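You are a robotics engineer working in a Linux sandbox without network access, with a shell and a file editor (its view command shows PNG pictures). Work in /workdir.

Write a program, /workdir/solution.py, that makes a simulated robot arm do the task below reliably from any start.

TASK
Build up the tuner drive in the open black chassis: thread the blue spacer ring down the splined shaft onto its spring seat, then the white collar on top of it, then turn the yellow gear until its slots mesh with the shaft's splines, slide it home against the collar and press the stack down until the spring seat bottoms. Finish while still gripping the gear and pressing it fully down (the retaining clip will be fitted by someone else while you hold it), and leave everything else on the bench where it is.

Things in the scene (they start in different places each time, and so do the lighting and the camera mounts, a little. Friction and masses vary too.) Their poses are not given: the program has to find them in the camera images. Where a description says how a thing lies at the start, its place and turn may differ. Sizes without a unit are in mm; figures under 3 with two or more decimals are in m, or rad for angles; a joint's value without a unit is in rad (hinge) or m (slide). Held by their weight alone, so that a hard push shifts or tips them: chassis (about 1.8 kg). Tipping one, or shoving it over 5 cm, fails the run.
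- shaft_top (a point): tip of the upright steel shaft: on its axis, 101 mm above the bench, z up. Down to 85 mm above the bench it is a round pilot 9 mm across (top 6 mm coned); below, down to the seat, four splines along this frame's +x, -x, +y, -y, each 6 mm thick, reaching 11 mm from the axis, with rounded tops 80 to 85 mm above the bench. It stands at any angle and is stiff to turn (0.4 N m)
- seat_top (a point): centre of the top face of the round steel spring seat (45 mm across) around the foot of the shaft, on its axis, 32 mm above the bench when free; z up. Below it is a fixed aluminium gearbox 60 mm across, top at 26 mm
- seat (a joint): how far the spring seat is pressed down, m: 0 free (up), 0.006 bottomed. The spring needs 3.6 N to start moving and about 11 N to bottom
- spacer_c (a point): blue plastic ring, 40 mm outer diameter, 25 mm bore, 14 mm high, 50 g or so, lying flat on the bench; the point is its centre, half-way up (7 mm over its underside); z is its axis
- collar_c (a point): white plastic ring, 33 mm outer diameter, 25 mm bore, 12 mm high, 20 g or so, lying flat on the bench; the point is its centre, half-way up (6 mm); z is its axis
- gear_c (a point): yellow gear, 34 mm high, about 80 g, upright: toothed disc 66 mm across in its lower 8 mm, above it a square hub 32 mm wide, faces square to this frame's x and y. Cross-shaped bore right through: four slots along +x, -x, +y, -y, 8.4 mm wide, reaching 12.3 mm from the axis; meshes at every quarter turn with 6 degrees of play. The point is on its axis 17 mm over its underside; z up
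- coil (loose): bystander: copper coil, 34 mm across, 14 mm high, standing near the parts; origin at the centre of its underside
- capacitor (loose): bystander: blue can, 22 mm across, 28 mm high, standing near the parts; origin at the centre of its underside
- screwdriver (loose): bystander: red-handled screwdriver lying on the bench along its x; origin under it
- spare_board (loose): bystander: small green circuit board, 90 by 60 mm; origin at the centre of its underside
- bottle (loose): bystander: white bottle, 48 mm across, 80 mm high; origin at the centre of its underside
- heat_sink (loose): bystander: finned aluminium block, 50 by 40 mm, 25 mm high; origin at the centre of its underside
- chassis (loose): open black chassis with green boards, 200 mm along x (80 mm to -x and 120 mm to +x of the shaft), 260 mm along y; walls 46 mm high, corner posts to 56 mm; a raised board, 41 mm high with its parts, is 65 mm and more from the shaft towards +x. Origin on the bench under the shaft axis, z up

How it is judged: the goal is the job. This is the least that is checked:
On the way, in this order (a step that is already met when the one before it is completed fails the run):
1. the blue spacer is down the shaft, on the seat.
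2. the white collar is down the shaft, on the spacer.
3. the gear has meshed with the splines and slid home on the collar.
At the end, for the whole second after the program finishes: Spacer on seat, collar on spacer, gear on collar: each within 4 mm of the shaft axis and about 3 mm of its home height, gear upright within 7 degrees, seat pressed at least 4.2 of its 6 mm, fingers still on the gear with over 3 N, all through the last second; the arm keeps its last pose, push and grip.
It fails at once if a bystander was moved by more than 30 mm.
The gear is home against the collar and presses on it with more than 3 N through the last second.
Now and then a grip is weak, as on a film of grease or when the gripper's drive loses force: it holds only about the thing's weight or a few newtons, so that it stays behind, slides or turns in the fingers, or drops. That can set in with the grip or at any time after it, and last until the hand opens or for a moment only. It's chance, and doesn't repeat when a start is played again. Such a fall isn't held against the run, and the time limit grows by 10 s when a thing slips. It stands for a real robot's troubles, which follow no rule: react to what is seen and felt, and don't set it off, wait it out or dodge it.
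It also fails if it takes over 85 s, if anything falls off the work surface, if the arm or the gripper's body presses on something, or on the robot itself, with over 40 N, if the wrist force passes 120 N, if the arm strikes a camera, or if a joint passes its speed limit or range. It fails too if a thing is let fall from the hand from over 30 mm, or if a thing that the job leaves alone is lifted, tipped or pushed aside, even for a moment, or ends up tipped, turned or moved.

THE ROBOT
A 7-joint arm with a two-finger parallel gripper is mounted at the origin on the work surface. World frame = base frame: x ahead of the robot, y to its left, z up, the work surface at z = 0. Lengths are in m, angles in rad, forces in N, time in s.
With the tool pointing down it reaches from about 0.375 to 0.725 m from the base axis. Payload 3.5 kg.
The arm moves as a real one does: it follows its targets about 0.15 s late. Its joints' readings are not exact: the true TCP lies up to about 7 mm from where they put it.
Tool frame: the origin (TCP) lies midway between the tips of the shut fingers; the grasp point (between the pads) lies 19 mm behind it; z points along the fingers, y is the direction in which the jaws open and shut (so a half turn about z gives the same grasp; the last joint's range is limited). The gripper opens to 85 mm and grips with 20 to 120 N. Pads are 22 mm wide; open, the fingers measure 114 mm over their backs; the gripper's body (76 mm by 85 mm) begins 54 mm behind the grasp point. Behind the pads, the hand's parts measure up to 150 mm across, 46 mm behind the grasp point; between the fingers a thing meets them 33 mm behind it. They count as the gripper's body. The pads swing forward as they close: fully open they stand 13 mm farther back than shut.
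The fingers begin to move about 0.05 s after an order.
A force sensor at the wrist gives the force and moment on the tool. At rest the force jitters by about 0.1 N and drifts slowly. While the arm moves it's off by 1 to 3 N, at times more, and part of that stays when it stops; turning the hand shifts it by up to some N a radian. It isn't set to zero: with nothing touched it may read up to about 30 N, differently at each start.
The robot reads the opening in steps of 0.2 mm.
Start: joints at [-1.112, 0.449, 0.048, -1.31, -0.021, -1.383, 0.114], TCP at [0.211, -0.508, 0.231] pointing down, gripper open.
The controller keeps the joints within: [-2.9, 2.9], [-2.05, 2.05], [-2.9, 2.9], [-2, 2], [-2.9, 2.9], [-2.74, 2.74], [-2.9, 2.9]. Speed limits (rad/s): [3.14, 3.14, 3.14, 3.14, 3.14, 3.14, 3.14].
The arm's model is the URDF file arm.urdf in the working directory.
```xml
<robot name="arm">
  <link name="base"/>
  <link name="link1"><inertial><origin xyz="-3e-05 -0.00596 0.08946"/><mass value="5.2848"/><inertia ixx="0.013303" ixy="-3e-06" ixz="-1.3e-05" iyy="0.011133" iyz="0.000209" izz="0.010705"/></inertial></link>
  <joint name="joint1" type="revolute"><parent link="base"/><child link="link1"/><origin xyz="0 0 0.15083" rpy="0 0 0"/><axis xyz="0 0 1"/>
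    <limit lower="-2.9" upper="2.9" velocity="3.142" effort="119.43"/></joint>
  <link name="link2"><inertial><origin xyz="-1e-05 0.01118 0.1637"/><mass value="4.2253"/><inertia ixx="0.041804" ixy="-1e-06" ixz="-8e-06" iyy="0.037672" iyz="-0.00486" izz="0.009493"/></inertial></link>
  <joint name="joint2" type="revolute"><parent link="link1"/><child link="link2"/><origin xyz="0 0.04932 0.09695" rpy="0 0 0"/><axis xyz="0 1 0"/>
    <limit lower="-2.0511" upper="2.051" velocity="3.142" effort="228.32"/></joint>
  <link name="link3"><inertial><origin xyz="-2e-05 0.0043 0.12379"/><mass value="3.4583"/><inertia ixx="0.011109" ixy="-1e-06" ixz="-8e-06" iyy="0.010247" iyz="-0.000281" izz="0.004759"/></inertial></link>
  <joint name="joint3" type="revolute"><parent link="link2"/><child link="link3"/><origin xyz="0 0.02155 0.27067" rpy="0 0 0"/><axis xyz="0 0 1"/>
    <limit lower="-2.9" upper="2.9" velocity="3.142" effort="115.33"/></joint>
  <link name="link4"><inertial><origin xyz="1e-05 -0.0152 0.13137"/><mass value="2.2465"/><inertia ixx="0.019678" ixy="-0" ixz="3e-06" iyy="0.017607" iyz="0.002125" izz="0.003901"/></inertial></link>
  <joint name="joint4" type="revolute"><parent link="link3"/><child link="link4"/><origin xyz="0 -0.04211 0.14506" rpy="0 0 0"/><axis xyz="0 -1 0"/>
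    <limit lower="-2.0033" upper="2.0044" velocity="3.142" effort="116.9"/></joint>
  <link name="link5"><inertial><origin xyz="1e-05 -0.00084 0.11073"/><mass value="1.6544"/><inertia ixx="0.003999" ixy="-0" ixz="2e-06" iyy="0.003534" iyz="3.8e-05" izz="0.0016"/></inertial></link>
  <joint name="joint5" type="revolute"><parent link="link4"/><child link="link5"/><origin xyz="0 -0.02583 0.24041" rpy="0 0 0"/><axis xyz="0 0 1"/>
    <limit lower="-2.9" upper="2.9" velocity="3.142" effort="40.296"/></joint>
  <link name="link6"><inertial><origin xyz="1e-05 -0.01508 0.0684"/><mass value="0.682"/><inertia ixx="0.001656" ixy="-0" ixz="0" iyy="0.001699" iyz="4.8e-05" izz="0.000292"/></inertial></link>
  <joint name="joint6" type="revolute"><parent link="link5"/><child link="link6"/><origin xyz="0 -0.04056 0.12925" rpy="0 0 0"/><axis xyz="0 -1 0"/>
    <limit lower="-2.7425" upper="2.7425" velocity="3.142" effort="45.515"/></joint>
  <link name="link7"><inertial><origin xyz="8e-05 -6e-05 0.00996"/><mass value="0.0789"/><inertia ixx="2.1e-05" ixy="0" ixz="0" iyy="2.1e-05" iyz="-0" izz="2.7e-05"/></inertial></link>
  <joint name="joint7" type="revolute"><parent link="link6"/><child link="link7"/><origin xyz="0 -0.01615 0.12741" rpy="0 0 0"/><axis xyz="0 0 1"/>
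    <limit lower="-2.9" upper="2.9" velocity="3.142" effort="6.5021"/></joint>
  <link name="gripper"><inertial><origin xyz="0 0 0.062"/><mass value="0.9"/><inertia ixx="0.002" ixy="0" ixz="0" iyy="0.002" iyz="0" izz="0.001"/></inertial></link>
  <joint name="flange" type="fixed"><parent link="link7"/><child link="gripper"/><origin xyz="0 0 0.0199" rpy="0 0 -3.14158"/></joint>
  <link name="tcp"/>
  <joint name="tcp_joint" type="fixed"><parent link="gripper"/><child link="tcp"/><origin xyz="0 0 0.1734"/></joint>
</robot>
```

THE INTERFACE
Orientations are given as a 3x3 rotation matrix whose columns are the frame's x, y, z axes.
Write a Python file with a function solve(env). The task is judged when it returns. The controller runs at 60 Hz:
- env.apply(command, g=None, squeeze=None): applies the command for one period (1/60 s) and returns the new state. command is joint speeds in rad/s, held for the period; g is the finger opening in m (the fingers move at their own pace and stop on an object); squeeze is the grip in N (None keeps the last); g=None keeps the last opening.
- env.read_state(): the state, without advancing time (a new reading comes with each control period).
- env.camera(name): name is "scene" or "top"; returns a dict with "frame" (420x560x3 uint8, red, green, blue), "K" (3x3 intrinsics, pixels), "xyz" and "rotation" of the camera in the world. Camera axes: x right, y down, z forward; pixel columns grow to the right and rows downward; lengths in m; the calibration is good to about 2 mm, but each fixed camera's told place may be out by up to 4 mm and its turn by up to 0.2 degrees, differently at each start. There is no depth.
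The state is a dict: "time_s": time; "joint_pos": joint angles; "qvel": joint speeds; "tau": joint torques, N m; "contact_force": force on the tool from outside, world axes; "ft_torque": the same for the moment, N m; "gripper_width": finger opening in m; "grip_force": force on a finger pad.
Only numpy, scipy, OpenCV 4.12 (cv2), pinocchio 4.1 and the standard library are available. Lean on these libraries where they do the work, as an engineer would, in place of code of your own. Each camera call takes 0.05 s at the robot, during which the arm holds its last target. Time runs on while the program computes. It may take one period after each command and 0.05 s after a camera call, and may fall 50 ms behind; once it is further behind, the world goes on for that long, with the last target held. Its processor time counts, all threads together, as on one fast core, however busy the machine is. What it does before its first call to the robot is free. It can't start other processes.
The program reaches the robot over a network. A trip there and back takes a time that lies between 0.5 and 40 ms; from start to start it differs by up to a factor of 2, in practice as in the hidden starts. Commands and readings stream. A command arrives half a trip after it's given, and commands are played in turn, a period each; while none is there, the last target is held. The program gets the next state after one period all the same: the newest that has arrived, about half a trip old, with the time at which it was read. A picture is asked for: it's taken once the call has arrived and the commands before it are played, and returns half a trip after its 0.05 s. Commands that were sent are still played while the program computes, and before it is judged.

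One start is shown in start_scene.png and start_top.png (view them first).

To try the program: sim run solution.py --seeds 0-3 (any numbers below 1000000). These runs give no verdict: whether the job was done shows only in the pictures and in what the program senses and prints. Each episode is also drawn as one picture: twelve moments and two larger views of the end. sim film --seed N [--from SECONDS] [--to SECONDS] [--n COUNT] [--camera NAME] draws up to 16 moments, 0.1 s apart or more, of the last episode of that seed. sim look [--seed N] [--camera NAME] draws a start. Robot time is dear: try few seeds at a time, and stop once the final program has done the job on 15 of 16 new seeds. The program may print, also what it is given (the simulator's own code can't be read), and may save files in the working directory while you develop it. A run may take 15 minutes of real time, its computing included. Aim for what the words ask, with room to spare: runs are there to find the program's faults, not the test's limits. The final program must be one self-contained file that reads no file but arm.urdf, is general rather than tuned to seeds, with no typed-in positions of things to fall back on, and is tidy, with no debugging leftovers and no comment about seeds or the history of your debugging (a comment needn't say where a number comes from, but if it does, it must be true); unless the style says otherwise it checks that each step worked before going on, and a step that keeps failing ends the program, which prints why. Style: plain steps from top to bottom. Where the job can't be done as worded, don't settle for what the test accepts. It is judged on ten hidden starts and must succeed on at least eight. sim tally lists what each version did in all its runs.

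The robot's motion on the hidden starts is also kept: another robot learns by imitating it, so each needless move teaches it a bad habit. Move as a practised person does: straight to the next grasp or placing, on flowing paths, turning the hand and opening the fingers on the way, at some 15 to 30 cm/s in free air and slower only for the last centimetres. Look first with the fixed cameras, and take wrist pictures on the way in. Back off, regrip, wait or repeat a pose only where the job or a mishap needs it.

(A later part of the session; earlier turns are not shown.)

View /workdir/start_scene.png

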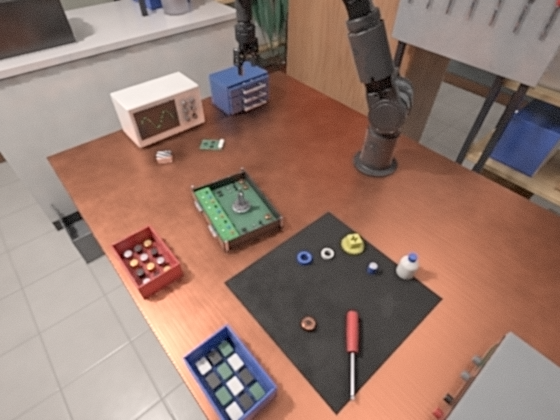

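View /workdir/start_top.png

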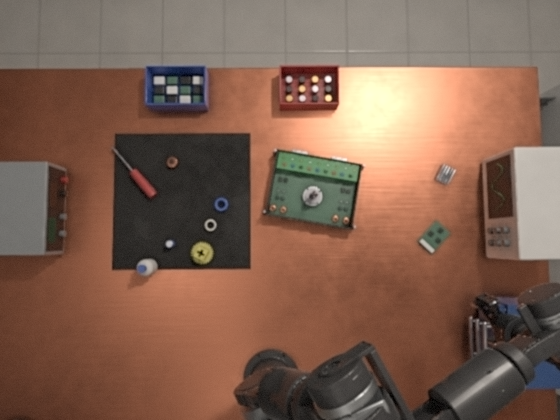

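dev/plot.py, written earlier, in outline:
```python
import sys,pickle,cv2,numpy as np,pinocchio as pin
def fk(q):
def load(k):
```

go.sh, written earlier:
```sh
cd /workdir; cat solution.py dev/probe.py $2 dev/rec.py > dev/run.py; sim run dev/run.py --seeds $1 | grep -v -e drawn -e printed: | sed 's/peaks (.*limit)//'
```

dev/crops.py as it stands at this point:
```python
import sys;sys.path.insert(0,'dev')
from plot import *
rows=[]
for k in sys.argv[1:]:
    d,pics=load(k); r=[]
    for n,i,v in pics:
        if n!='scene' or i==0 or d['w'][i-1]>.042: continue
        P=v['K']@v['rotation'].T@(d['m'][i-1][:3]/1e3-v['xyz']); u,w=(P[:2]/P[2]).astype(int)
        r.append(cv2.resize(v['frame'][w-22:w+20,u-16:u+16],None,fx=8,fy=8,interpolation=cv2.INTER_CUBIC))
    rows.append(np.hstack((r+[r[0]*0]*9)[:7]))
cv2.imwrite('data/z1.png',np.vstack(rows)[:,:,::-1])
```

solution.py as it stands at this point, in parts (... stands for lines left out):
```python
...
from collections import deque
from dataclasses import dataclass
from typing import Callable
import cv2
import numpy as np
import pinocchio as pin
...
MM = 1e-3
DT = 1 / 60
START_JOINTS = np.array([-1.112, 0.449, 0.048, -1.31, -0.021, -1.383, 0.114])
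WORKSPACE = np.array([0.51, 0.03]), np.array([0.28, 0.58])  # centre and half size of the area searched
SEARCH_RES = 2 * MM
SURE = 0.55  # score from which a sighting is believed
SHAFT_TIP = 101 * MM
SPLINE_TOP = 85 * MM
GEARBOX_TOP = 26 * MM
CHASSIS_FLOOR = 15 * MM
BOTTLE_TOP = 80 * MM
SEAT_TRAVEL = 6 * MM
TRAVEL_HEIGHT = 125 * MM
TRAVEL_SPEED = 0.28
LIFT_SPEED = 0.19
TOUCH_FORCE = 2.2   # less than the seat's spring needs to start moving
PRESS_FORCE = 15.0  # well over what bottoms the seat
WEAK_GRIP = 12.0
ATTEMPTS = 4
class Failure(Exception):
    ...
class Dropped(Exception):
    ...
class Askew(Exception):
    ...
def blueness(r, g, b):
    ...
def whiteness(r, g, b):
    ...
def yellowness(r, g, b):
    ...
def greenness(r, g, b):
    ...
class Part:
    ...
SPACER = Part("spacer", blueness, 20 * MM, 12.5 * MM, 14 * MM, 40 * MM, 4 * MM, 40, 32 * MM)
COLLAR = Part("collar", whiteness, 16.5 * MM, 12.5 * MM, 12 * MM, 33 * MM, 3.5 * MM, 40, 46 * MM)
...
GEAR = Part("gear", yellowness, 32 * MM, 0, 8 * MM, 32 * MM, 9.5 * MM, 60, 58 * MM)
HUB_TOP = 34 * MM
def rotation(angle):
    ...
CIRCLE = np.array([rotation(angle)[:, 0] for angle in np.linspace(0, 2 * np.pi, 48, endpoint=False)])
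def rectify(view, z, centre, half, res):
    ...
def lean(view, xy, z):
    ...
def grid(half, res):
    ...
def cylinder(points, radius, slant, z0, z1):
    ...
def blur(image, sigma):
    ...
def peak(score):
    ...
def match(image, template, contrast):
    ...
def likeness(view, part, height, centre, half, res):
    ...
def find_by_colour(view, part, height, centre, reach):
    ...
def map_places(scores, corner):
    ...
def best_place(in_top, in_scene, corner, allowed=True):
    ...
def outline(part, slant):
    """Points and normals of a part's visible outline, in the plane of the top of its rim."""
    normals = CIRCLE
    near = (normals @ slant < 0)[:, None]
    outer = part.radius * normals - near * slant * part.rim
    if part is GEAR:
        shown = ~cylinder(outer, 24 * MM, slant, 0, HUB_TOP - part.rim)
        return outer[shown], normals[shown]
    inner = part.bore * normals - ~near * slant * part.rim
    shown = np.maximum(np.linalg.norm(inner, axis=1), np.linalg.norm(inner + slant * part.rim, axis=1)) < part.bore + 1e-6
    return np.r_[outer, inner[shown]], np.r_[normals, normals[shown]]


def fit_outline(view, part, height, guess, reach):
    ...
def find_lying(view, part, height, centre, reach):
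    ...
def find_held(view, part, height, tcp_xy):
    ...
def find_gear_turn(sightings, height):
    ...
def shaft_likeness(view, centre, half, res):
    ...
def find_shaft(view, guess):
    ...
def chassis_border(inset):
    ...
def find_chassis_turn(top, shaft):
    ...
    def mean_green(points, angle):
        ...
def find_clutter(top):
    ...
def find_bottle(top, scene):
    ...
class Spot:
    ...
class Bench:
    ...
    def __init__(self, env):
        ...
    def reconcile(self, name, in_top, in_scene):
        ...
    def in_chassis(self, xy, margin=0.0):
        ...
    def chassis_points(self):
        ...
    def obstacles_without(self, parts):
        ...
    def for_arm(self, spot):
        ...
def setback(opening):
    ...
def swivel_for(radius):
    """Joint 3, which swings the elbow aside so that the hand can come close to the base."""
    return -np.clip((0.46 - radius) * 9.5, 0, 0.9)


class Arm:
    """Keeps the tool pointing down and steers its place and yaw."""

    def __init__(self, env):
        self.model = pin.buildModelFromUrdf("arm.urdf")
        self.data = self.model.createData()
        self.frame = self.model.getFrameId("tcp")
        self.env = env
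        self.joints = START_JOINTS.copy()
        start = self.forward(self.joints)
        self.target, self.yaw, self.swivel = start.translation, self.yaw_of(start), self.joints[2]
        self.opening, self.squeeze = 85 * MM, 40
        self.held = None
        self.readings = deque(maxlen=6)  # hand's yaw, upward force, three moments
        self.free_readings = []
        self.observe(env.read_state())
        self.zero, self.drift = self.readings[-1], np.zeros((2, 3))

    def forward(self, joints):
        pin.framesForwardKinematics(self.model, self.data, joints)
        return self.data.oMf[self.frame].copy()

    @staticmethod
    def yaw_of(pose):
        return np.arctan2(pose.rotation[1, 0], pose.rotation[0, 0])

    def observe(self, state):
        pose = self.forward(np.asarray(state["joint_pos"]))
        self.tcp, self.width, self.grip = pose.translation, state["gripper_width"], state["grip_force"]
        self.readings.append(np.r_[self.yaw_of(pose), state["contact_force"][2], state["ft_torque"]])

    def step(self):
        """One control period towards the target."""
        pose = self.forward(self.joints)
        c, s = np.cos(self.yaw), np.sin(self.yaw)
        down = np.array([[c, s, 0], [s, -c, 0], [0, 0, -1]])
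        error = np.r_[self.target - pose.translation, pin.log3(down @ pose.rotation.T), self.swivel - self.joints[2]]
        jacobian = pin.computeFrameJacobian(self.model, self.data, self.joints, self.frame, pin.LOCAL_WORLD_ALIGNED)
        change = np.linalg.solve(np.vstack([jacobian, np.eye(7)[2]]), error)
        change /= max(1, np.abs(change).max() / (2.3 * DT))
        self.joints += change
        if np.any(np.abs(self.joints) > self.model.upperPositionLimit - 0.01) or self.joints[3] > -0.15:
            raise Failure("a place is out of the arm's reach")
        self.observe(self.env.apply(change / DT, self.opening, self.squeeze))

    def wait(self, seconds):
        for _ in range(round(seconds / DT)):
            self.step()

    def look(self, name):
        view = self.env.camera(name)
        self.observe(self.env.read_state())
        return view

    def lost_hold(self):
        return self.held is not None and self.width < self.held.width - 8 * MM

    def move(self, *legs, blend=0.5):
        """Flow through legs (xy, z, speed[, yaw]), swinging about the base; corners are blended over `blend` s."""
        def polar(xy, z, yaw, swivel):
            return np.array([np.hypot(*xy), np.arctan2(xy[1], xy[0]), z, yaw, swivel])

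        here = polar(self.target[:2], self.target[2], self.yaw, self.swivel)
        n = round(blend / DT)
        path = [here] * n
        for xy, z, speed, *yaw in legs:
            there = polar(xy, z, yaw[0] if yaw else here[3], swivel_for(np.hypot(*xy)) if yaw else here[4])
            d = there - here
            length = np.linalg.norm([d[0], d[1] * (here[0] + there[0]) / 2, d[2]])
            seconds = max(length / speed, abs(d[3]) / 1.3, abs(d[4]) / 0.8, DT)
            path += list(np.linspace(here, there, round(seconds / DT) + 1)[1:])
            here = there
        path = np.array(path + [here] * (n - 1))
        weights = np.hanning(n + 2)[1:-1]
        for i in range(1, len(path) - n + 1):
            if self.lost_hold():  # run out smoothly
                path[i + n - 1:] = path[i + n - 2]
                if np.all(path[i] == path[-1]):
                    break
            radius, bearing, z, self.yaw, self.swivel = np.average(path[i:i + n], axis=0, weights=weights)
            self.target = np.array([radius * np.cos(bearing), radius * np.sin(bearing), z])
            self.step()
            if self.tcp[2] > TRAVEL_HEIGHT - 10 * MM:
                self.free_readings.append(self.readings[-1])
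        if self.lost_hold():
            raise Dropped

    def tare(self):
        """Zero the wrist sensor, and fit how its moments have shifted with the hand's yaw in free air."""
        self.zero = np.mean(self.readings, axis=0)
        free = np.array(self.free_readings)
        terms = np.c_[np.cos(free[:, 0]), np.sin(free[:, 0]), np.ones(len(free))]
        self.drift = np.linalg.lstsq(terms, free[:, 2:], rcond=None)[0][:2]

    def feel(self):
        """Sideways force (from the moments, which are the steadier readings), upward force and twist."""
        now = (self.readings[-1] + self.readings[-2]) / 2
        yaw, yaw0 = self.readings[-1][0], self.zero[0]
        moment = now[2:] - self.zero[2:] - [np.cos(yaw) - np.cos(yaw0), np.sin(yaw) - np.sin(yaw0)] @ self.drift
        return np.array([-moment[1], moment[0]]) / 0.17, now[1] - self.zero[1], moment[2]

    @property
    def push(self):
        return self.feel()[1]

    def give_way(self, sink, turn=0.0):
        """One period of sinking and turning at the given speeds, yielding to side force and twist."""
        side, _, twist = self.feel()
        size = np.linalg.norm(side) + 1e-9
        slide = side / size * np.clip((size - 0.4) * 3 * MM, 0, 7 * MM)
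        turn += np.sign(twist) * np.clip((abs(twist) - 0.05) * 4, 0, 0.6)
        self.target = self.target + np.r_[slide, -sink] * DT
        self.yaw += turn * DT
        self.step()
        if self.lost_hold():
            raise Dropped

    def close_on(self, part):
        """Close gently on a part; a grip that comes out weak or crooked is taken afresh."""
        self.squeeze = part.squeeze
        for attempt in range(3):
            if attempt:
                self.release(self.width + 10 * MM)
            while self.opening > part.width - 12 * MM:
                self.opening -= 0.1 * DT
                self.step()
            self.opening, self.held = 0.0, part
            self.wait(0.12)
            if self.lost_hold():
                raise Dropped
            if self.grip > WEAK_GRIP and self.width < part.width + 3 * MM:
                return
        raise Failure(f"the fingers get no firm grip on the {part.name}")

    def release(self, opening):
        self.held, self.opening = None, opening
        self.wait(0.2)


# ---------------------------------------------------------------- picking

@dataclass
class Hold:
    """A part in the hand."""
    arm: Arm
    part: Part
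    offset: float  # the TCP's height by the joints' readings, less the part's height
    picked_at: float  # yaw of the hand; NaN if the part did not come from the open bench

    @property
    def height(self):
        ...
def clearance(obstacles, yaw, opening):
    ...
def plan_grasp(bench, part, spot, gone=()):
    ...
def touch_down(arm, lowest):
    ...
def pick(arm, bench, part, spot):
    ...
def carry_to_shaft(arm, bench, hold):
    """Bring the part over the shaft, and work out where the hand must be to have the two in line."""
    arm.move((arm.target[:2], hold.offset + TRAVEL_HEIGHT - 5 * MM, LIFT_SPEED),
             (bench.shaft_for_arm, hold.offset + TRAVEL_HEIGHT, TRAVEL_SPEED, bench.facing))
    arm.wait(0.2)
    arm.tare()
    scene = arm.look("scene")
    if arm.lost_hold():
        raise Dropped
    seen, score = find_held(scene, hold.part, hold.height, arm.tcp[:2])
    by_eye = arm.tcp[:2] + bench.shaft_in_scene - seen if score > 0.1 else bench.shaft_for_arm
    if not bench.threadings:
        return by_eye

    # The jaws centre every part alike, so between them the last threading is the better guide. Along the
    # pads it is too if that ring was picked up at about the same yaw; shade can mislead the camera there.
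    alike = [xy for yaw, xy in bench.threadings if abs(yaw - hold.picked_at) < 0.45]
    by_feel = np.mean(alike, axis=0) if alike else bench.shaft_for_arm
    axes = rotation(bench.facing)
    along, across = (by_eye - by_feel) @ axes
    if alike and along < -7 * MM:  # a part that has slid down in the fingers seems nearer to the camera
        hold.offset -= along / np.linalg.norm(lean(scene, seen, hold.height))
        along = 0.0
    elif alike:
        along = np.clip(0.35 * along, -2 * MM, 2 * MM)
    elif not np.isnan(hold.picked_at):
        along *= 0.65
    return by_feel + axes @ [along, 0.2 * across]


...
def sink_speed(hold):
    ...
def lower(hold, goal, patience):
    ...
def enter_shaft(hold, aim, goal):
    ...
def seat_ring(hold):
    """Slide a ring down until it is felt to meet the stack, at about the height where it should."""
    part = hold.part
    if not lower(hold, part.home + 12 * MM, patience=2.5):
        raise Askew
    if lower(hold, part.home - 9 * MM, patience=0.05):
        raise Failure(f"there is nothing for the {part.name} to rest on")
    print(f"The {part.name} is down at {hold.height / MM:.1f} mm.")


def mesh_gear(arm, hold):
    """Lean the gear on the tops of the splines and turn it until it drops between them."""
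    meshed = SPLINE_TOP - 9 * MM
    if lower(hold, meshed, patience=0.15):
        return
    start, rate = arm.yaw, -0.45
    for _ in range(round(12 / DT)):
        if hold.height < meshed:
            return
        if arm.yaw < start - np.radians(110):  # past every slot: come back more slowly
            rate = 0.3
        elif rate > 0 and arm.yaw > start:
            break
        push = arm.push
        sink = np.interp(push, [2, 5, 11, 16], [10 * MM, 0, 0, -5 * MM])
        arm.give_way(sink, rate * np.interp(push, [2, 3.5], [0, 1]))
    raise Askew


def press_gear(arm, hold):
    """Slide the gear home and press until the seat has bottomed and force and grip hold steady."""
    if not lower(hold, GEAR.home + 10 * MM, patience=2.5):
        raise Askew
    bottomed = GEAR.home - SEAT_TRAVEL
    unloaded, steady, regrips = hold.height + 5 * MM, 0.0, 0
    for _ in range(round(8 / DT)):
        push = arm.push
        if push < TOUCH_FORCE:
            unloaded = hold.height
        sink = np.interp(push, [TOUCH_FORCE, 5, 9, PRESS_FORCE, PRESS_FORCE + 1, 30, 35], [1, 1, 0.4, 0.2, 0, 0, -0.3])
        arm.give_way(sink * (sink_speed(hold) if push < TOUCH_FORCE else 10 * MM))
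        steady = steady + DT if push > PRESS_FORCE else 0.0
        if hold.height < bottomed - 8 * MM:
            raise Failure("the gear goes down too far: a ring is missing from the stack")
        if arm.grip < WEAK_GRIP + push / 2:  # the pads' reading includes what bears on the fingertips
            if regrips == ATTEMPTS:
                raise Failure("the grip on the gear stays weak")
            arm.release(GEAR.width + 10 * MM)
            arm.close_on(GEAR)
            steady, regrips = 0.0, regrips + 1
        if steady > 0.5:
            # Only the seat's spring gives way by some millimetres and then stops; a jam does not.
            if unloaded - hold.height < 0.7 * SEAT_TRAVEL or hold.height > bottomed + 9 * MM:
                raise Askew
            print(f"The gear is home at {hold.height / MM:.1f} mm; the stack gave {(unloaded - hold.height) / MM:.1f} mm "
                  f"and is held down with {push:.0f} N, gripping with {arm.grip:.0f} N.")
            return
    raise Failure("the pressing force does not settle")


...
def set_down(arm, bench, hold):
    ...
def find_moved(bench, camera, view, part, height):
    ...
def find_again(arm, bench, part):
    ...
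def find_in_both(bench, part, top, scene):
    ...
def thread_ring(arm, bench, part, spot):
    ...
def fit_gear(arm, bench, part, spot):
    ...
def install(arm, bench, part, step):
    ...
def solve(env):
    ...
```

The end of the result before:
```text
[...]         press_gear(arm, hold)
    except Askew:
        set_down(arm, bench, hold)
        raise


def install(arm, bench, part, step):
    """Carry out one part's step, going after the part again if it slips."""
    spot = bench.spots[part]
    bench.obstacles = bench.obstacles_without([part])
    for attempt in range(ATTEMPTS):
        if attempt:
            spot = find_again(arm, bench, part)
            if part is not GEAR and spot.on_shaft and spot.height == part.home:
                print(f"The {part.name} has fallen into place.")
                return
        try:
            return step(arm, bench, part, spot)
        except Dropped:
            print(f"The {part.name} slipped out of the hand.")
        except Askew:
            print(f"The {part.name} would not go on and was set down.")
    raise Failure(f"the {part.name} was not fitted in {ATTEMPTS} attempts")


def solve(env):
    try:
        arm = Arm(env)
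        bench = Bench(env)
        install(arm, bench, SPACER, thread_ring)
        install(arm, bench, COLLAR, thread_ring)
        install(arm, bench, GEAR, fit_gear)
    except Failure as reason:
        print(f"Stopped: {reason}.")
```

```bash
cd /workdir; python - <<'E'
s=open('solution.py').read()
def sub(a,b):
    global s
    assert a in s,a
    s=s.replace(a,b)
sub("""    offset: float  # the TCP's height by the joints' readings, less the part's height
    picked_at: float  # yaw of the hand; NaN if the part did not come from the open bench
""","""    offset: float      # the TCP's height by the joints' readings, less the part's height
    picked_at: float   # yaw of the hand; NaN if the part did not come from the open bench
    slid: float = 0.0  # how far it has slid down in the fingers, and may slide back up when pushed
""")
sub("""        hold.offset -= along / np.linalg.norm(lean(scene, seen, hold.height))
""","""        hold.slid = -along / np.linalg.norm(lean(scene, seen, hold.height))
        hold.offset += hold.slid
""")
sub("part.home - 9 * MM, patience","part.home - 11 * MM - hold.slid, patience")
sub("meshed = SPLINE_TOP - 9 * MM","meshed = SPLINE_TOP - 9 * MM - hold.slid")
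sub("bottomed - 8 * MM:","bottomed - 8 * MM - hold.slid:")
sub("unloaded, steady, regrips = hold.height + 5 * MM, 0.0, 0","unloaded, steady, regrips = hold.height, 0.0, 0")
sub("    normals = CIRCLE\n    near = (normals @ slant < 0)[:, None]\n    outer = part.radius * normals","    near = (CIRCLE @ slant < 0)[:, None]\n    outer = part.radius * CIRCLE")
sub("return outer[shown], normals[shown]","return outer[shown], CIRCLE[shown]")
sub("inner = part.bore * normals","inner = part.bore * CIRCLE"); sub("np.r_[normals, normals[shown]]","np.r_[CIRCLE, CIRCLE[shown]]")
sub("""if unloaded - hold.height < 0.7 * SEAT_TRAVEL or""","""if unloaded - hold.height < 0.5 * SEAT_TRAVEL or""")
open('solution.py','w').write(s)
E
cat > dev/fz.py <<'E'
import sys,glob;sys.path[:0]=['dev','.']
from plot import *
np.set_printoptions(precision=2,suppress=True)
for f in sorted(glob.glob('data/r*_0.pkl')):
    d,p=load(f[6:-4])
    if len(d['t'])<500: continue
    y=np.radians(d['m'][:,3]); s=(d['m'][:,2]>115); A=np.c_[np.ones(len(y)),y]
    i=p[-1][1]; e=(np.arange(len(y))>i)&(d['m'][:,2]<82)&(d['m'][:,2]>72)
    print(f[6:],'Fz/rad %.2f'%np.linalg.lstsq(A[s],d['F'][s,2],rcond=None)[0][1],'after mesh %.2f'%(d['F'][e,2].mean()-d['F'][i-6:i,2].mean()))
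E
python dev/fz.py; sim run solution.py --seeds 100-105 | grep -v -e drawn -e printed: | sed 's/peaks (.*limit)//'
```

```text
13798_0.pkl Fz/rad -0.18 after mesh 0.18
17087_0.pkl Fz/rad -0.08 after mesh 0.73
17785_0.pkl Fz/rad -0.06 after mesh 0.12
32250_0.pkl Fz/rad -0.17 after mesh 0.21
40966_0.pkl Fz/rad -0.23 after mesh 0.29
49475_0.pkl Fz/rad -0.06 after mesh 0.30
68036_0.pkl Fz/rad -0.12 after mesh 0.03
75536_0.pkl Fz/rad -0.17 after mesh 0.11
seed 100: ran (39.0 s, 0.12 s of it while the program computed)
  : {'wrist_N': 27.82, 'joint_speed': 0.29}
    The spacer is down at 31.0 mm.
    The collar is down at 45.7 mm.
    The gear is home at 51.7 mm; the stack gave 6.5 mm and is held down with 27 N, gripping with 65 N.
seed 101: ran (38.57 s, 0.15 s of it while the program computed)
  : {'wrist_N': 27.27, 'joint_speed': 0.43}
    The spacer is down at 30.6 mm.
    The collar is down at 45.1 mm.
    The gear is home at 51.4 mm; the stack gave 6.1 mm and is held down with 26 N, gripping with 65 N.
seed 102: ran (36.78 s, 0.13 s of it while the program computed)
  : {'wrist_N': 28.57, 'joint_speed': 0.24}
    The spacer is down at 30.6 mm.
    The collar is down at 44.6 mm.
    The gear is home at 51.2 mm; the stack gave 6.1 mm and is held down with 28 N, gripping with 66 N.
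seed 103: ran (36.44 s, 0.12 s of it while the program computed)
  : {'wrist_N': 35.65, 'joint_speed': 0.22}
    The spacer is down at 30.7 mm.
    The collar is down at 45.0 mm.
    The gear is home at 49.3 mm; the stack gave 6.3 mm and is held down with 24 N, gripping with 66 N.
seed 104: ran (38.19 s, 0.1 s of it while the program computed)
  : {'wrist_N': 26.85, 'joint_speed': 0.16}
    The spacer is down at 31.6 mm.
    The collar is down at 45.5 mm.
    The gear is home at 51.2 mm; the stack gave 6.3 mm and is held down with 26 N, gripping with 66 N.
seed 105: ran (40.04 s, 0.12 s of it while the program computed)
  : {'wrist_N': 26.77, 'joint_speed': 0.44}
    The spacer is down at 31.9 mm.
    The collar is down at 45.7 mm.
    The gear is home at 52.2 mm; the stack gave 6.3 mm and is held down with 28 N, gripping with 64 N.
6 run
```

```bash
cd /workdir; ls -t pics | head -6; cp pics/$(ls -t pics | grep _103 | head -1) data/f.png; sim run solution.py --seeds 106-110 | grep -v -e drawn -e printed: | sed 's/peaks (.*limit)//'
```

View /workdir/data/f.png

```text
film_63_105.png
film_63_104.png
film_63_103.png
film_63_102.png
film_63_101.png
film_63_100.png
seed 106: ran (37.23 s, 0.11 s of it while the program computed)
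  : {'wrist_N': 27.63, 'joint_speed': 0.23}
    The spacer is down at 31.8 mm.
    The collar is down at 45.6 mm.
    The gear is home at 51.3 mm; the stack gave 6.2 mm and is held down with 26 N, gripping with 64 N.
seed 107: ran (42.32 s, 0.12 s of it while the program computed)
  : {'wrist_N': 28.18, 'joint_speed': 0.2}
    The spacer is down at 30.6 mm.
    The collar slipped out of the hand.
    The collar is down at 48.3 mm.
    The gear is home at 51.6 mm; the stack gave 6.2 mm and is held down with 26 N, gripping with 64 N.
seed 108: ran (41.02 s, 0.12 s of it while the program computed)
  : {'wrist_N': 26.91, 'joint_speed': 0.28}
    The spacer is down at 31.0 mm.
    The collar slipped out of the hand.
    The collar is down at 45.9 mm.
    The gear is home at 51.6 mm; the stack gave 6.3 mm and is held down with 26 N, gripping with 64 N.
seed 109: ran (37.28 s, 0.12 s of it while the program computed)
  : {'wrist_N': 26.8, 'joint_speed': 0.19}
    The spacer is down at 30.5 mm.
    The collar is down at 45.5 mm.
    The gear is home at 51.8 mm; the stack gave 6.3 mm and is held down with 26 N, gripping with 64 N.
seed 110: ran (43.36 s, 0.11 s of it while the program computed)
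  : {'wrist_N': 25.4, 'joint_speed': 0.25}
    The spacer is down at 30.8 mm.
    The collar is down at 42.5 mm.
    The gear slipped out of the hand.
    The gear is home at 51.9 mm; the stack gave 6.5 mm and is held down with 25 N, gripping with 65 N.
5 run
```

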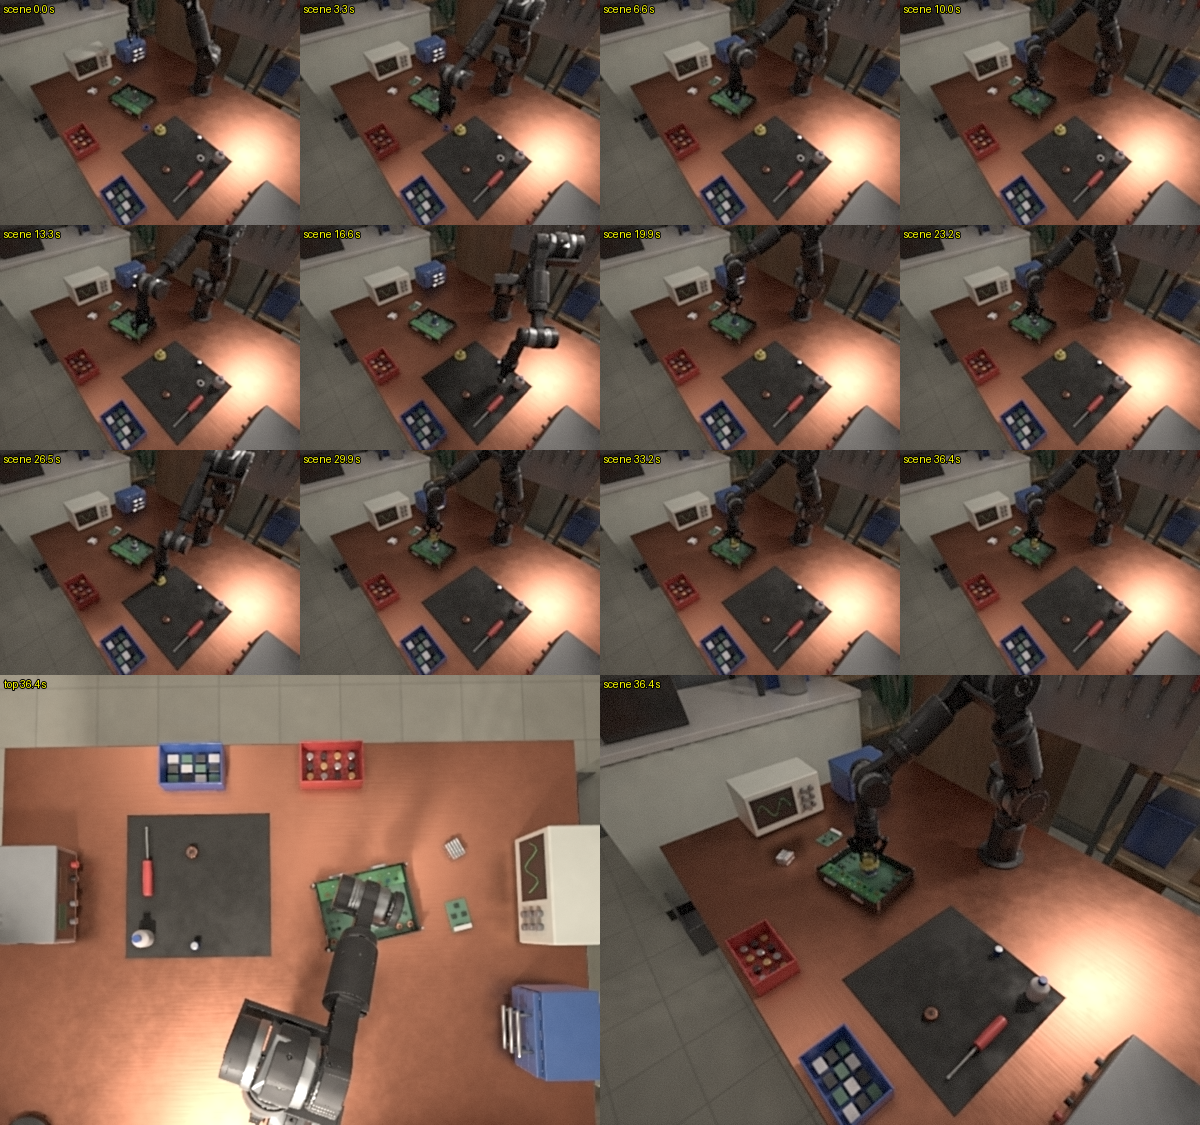

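```bash
cd /workdir; sim run solution.py --seeds 111-115 | grep -v -e drawn -e printed: | sed 's/peaks (.*limit)//'; bash dev/go.sh 103; sim tally | tail -4; k=$(ls -t data/r*.pkl | head -1); k=${k#data/r}; python dev/plot.py ${k%.pkl} 25 37
python - <<'E'
import cv2,glob,numpy as np
L=[]
for s in range(100,116):
    f=sorted(glob.glob('pics/film_*_%d.png'%s),key=lambda x:int(x.split('_')[1]))[0]
    im=cv2.imread(f)[675:,600:]; c=cv2.resize(im[130:290,170:370],None,fx=2.2,fy=2.2,interpolation=cv2.INTER_CUBIC); cv2.putText(c,str(s),(5,20),0,.7,(255,255,255)); L.append(c)
cv2.imwrite('data/z1.png',np.vstack([np.hstack(L[i:i+4]) for i in range(0,16,4)]))
E
```

View /workdir/data/z1.png

View /workdir/data/p.png

```text
seed 111: ran (41.23 s, 0.12 s of it while the program computed)
  : {'wrist_N': 26.74, 'joint_speed': 0.22}
    The spacer is down at 30.9 mm.
    The collar is down at 46.1 mm.
    The gear is home at 51.7 mm; the stack gave 6.3 mm and is held down with 27 N, gripping with 65 N.
seed 112: ran (36.11 s, 0.12 s of it while the program computed)
  : {'wrist_N': 27.24, 'joint_speed': 0.25}
    The spacer is down at 30.8 mm.
    The collar is down at 44.5 mm.
    The gear is home at 52.1 mm; the stack gave 6.2 mm and is held down with 26 N, gripping with 63 N.
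seed 113: ran (38.81 s, 0.11 s of it while the program computed)
  : {'wrist_N': 26.46, 'joint_speed': 0.22}
    The spacer is down at 30.9 mm.
    The collar is down at 45.1 mm.
    The gear is home at 51.2 mm; the stack gave 6.6 mm and is held down with 27 N, gripping with 65 N.
seed 114: ran (14.08 s, 0.11 s of it while the program computed)
  : {'wrist_N': 16.44, 'joint_speed': 0.45}
    The spacer is down at 31.9 mm.
    Stopped: there is no room for the fingers around the collar.
seed 115: ran (36.2 s, 0.11 s of it while the program computed)
  : {'wrist_N': 27.2, 'joint_speed': 0.39}
    The spacer is down at 31.0 mm.
    The collar is down at 45.0 mm.
    The gear is home at 51.9 mm; the stack gave 6.2 mm and is held down with 26 N, gripping with 64 N.
5 run
seed 103: ran (36.05 s, 0.11 s of it while the program computed)
  : {'wrist_N': 27.28, 'joint_speed': 0.24}
    5.2 pick spacer [534.  31.] h 0 turn 37 open 66 w 37.6 gf 41 off 3.0 level 1.1
      10.0 entered: seen-tcp [-7.9 -7.5] q 0.55 aim err [-0.7 -0.5] gf 41 eye-aim [ 0. -0.] off 3.0
    The spacer is down at 30.7 mm.
      11.4 seated h 30.7 push 4.5 aim err [-1.3 -0.9]
    16.1 pick collar [443. 368.] h 0 turn 47 open 59 w 30.6 gf 39 off 4.4 level 1.1
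      22.1 entered: seen-tcp [-9.4 -4.8] q 0.31 aim err [ 0.2 -0. ] gf 40 eye-aim [ 1.8 -1.4] off 4.4
    The collar is down at 45.0 mm.
      23.1 seated h 45.0 push 3.4 aim err [ 0.2 -0. ]
    26.6 pick gear [480.5  99. ] h 0 turn 37 open 58 w 30.9 gf 62 off 10.3 level 1.1
      30.5 entered: seen-tcp [-10.1  -4.5] q 0.69 aim err [0.1 0. ] gf 61 eye-aim [ 1.9 -1.6] off 10.3
      31.7 meshed turn -9
    The gear is home at 51.5 mm; the stack gave 6.2 mm and is held down with 27 N, gripping with 64 N.
      34.1 pressed h 51.5 push 26.6 gf 64 [-0.2 -0.1]
      after: push 26.7..26.8
    log 15536_0 end 34.7333
1 run
version 8, dev/run.py: 4 runs, on seeds 0,2-3,7; peak wrist force 27 N, highest fall 94 mm, largest shift of a thing to be left alone 0 mm
version 9, dev/run.py: 4 runs, on seeds 1,5-7; peak wrist force 28 N, highest fall 72 mm, largest shift of a thing to be left alone 0 mm
version 10, solution.py as it stands: 16 runs, on seeds 100-115; peak wrist force 36 N, highest fall 2 mm, largest shift of a thing to be left alone 0 mm
version 11, dev/run.py: 1 runs, on seeds 103; peak wrist force 27 N, highest fall 1 mm, largest shift of a thing to be left alone 0 mm
```

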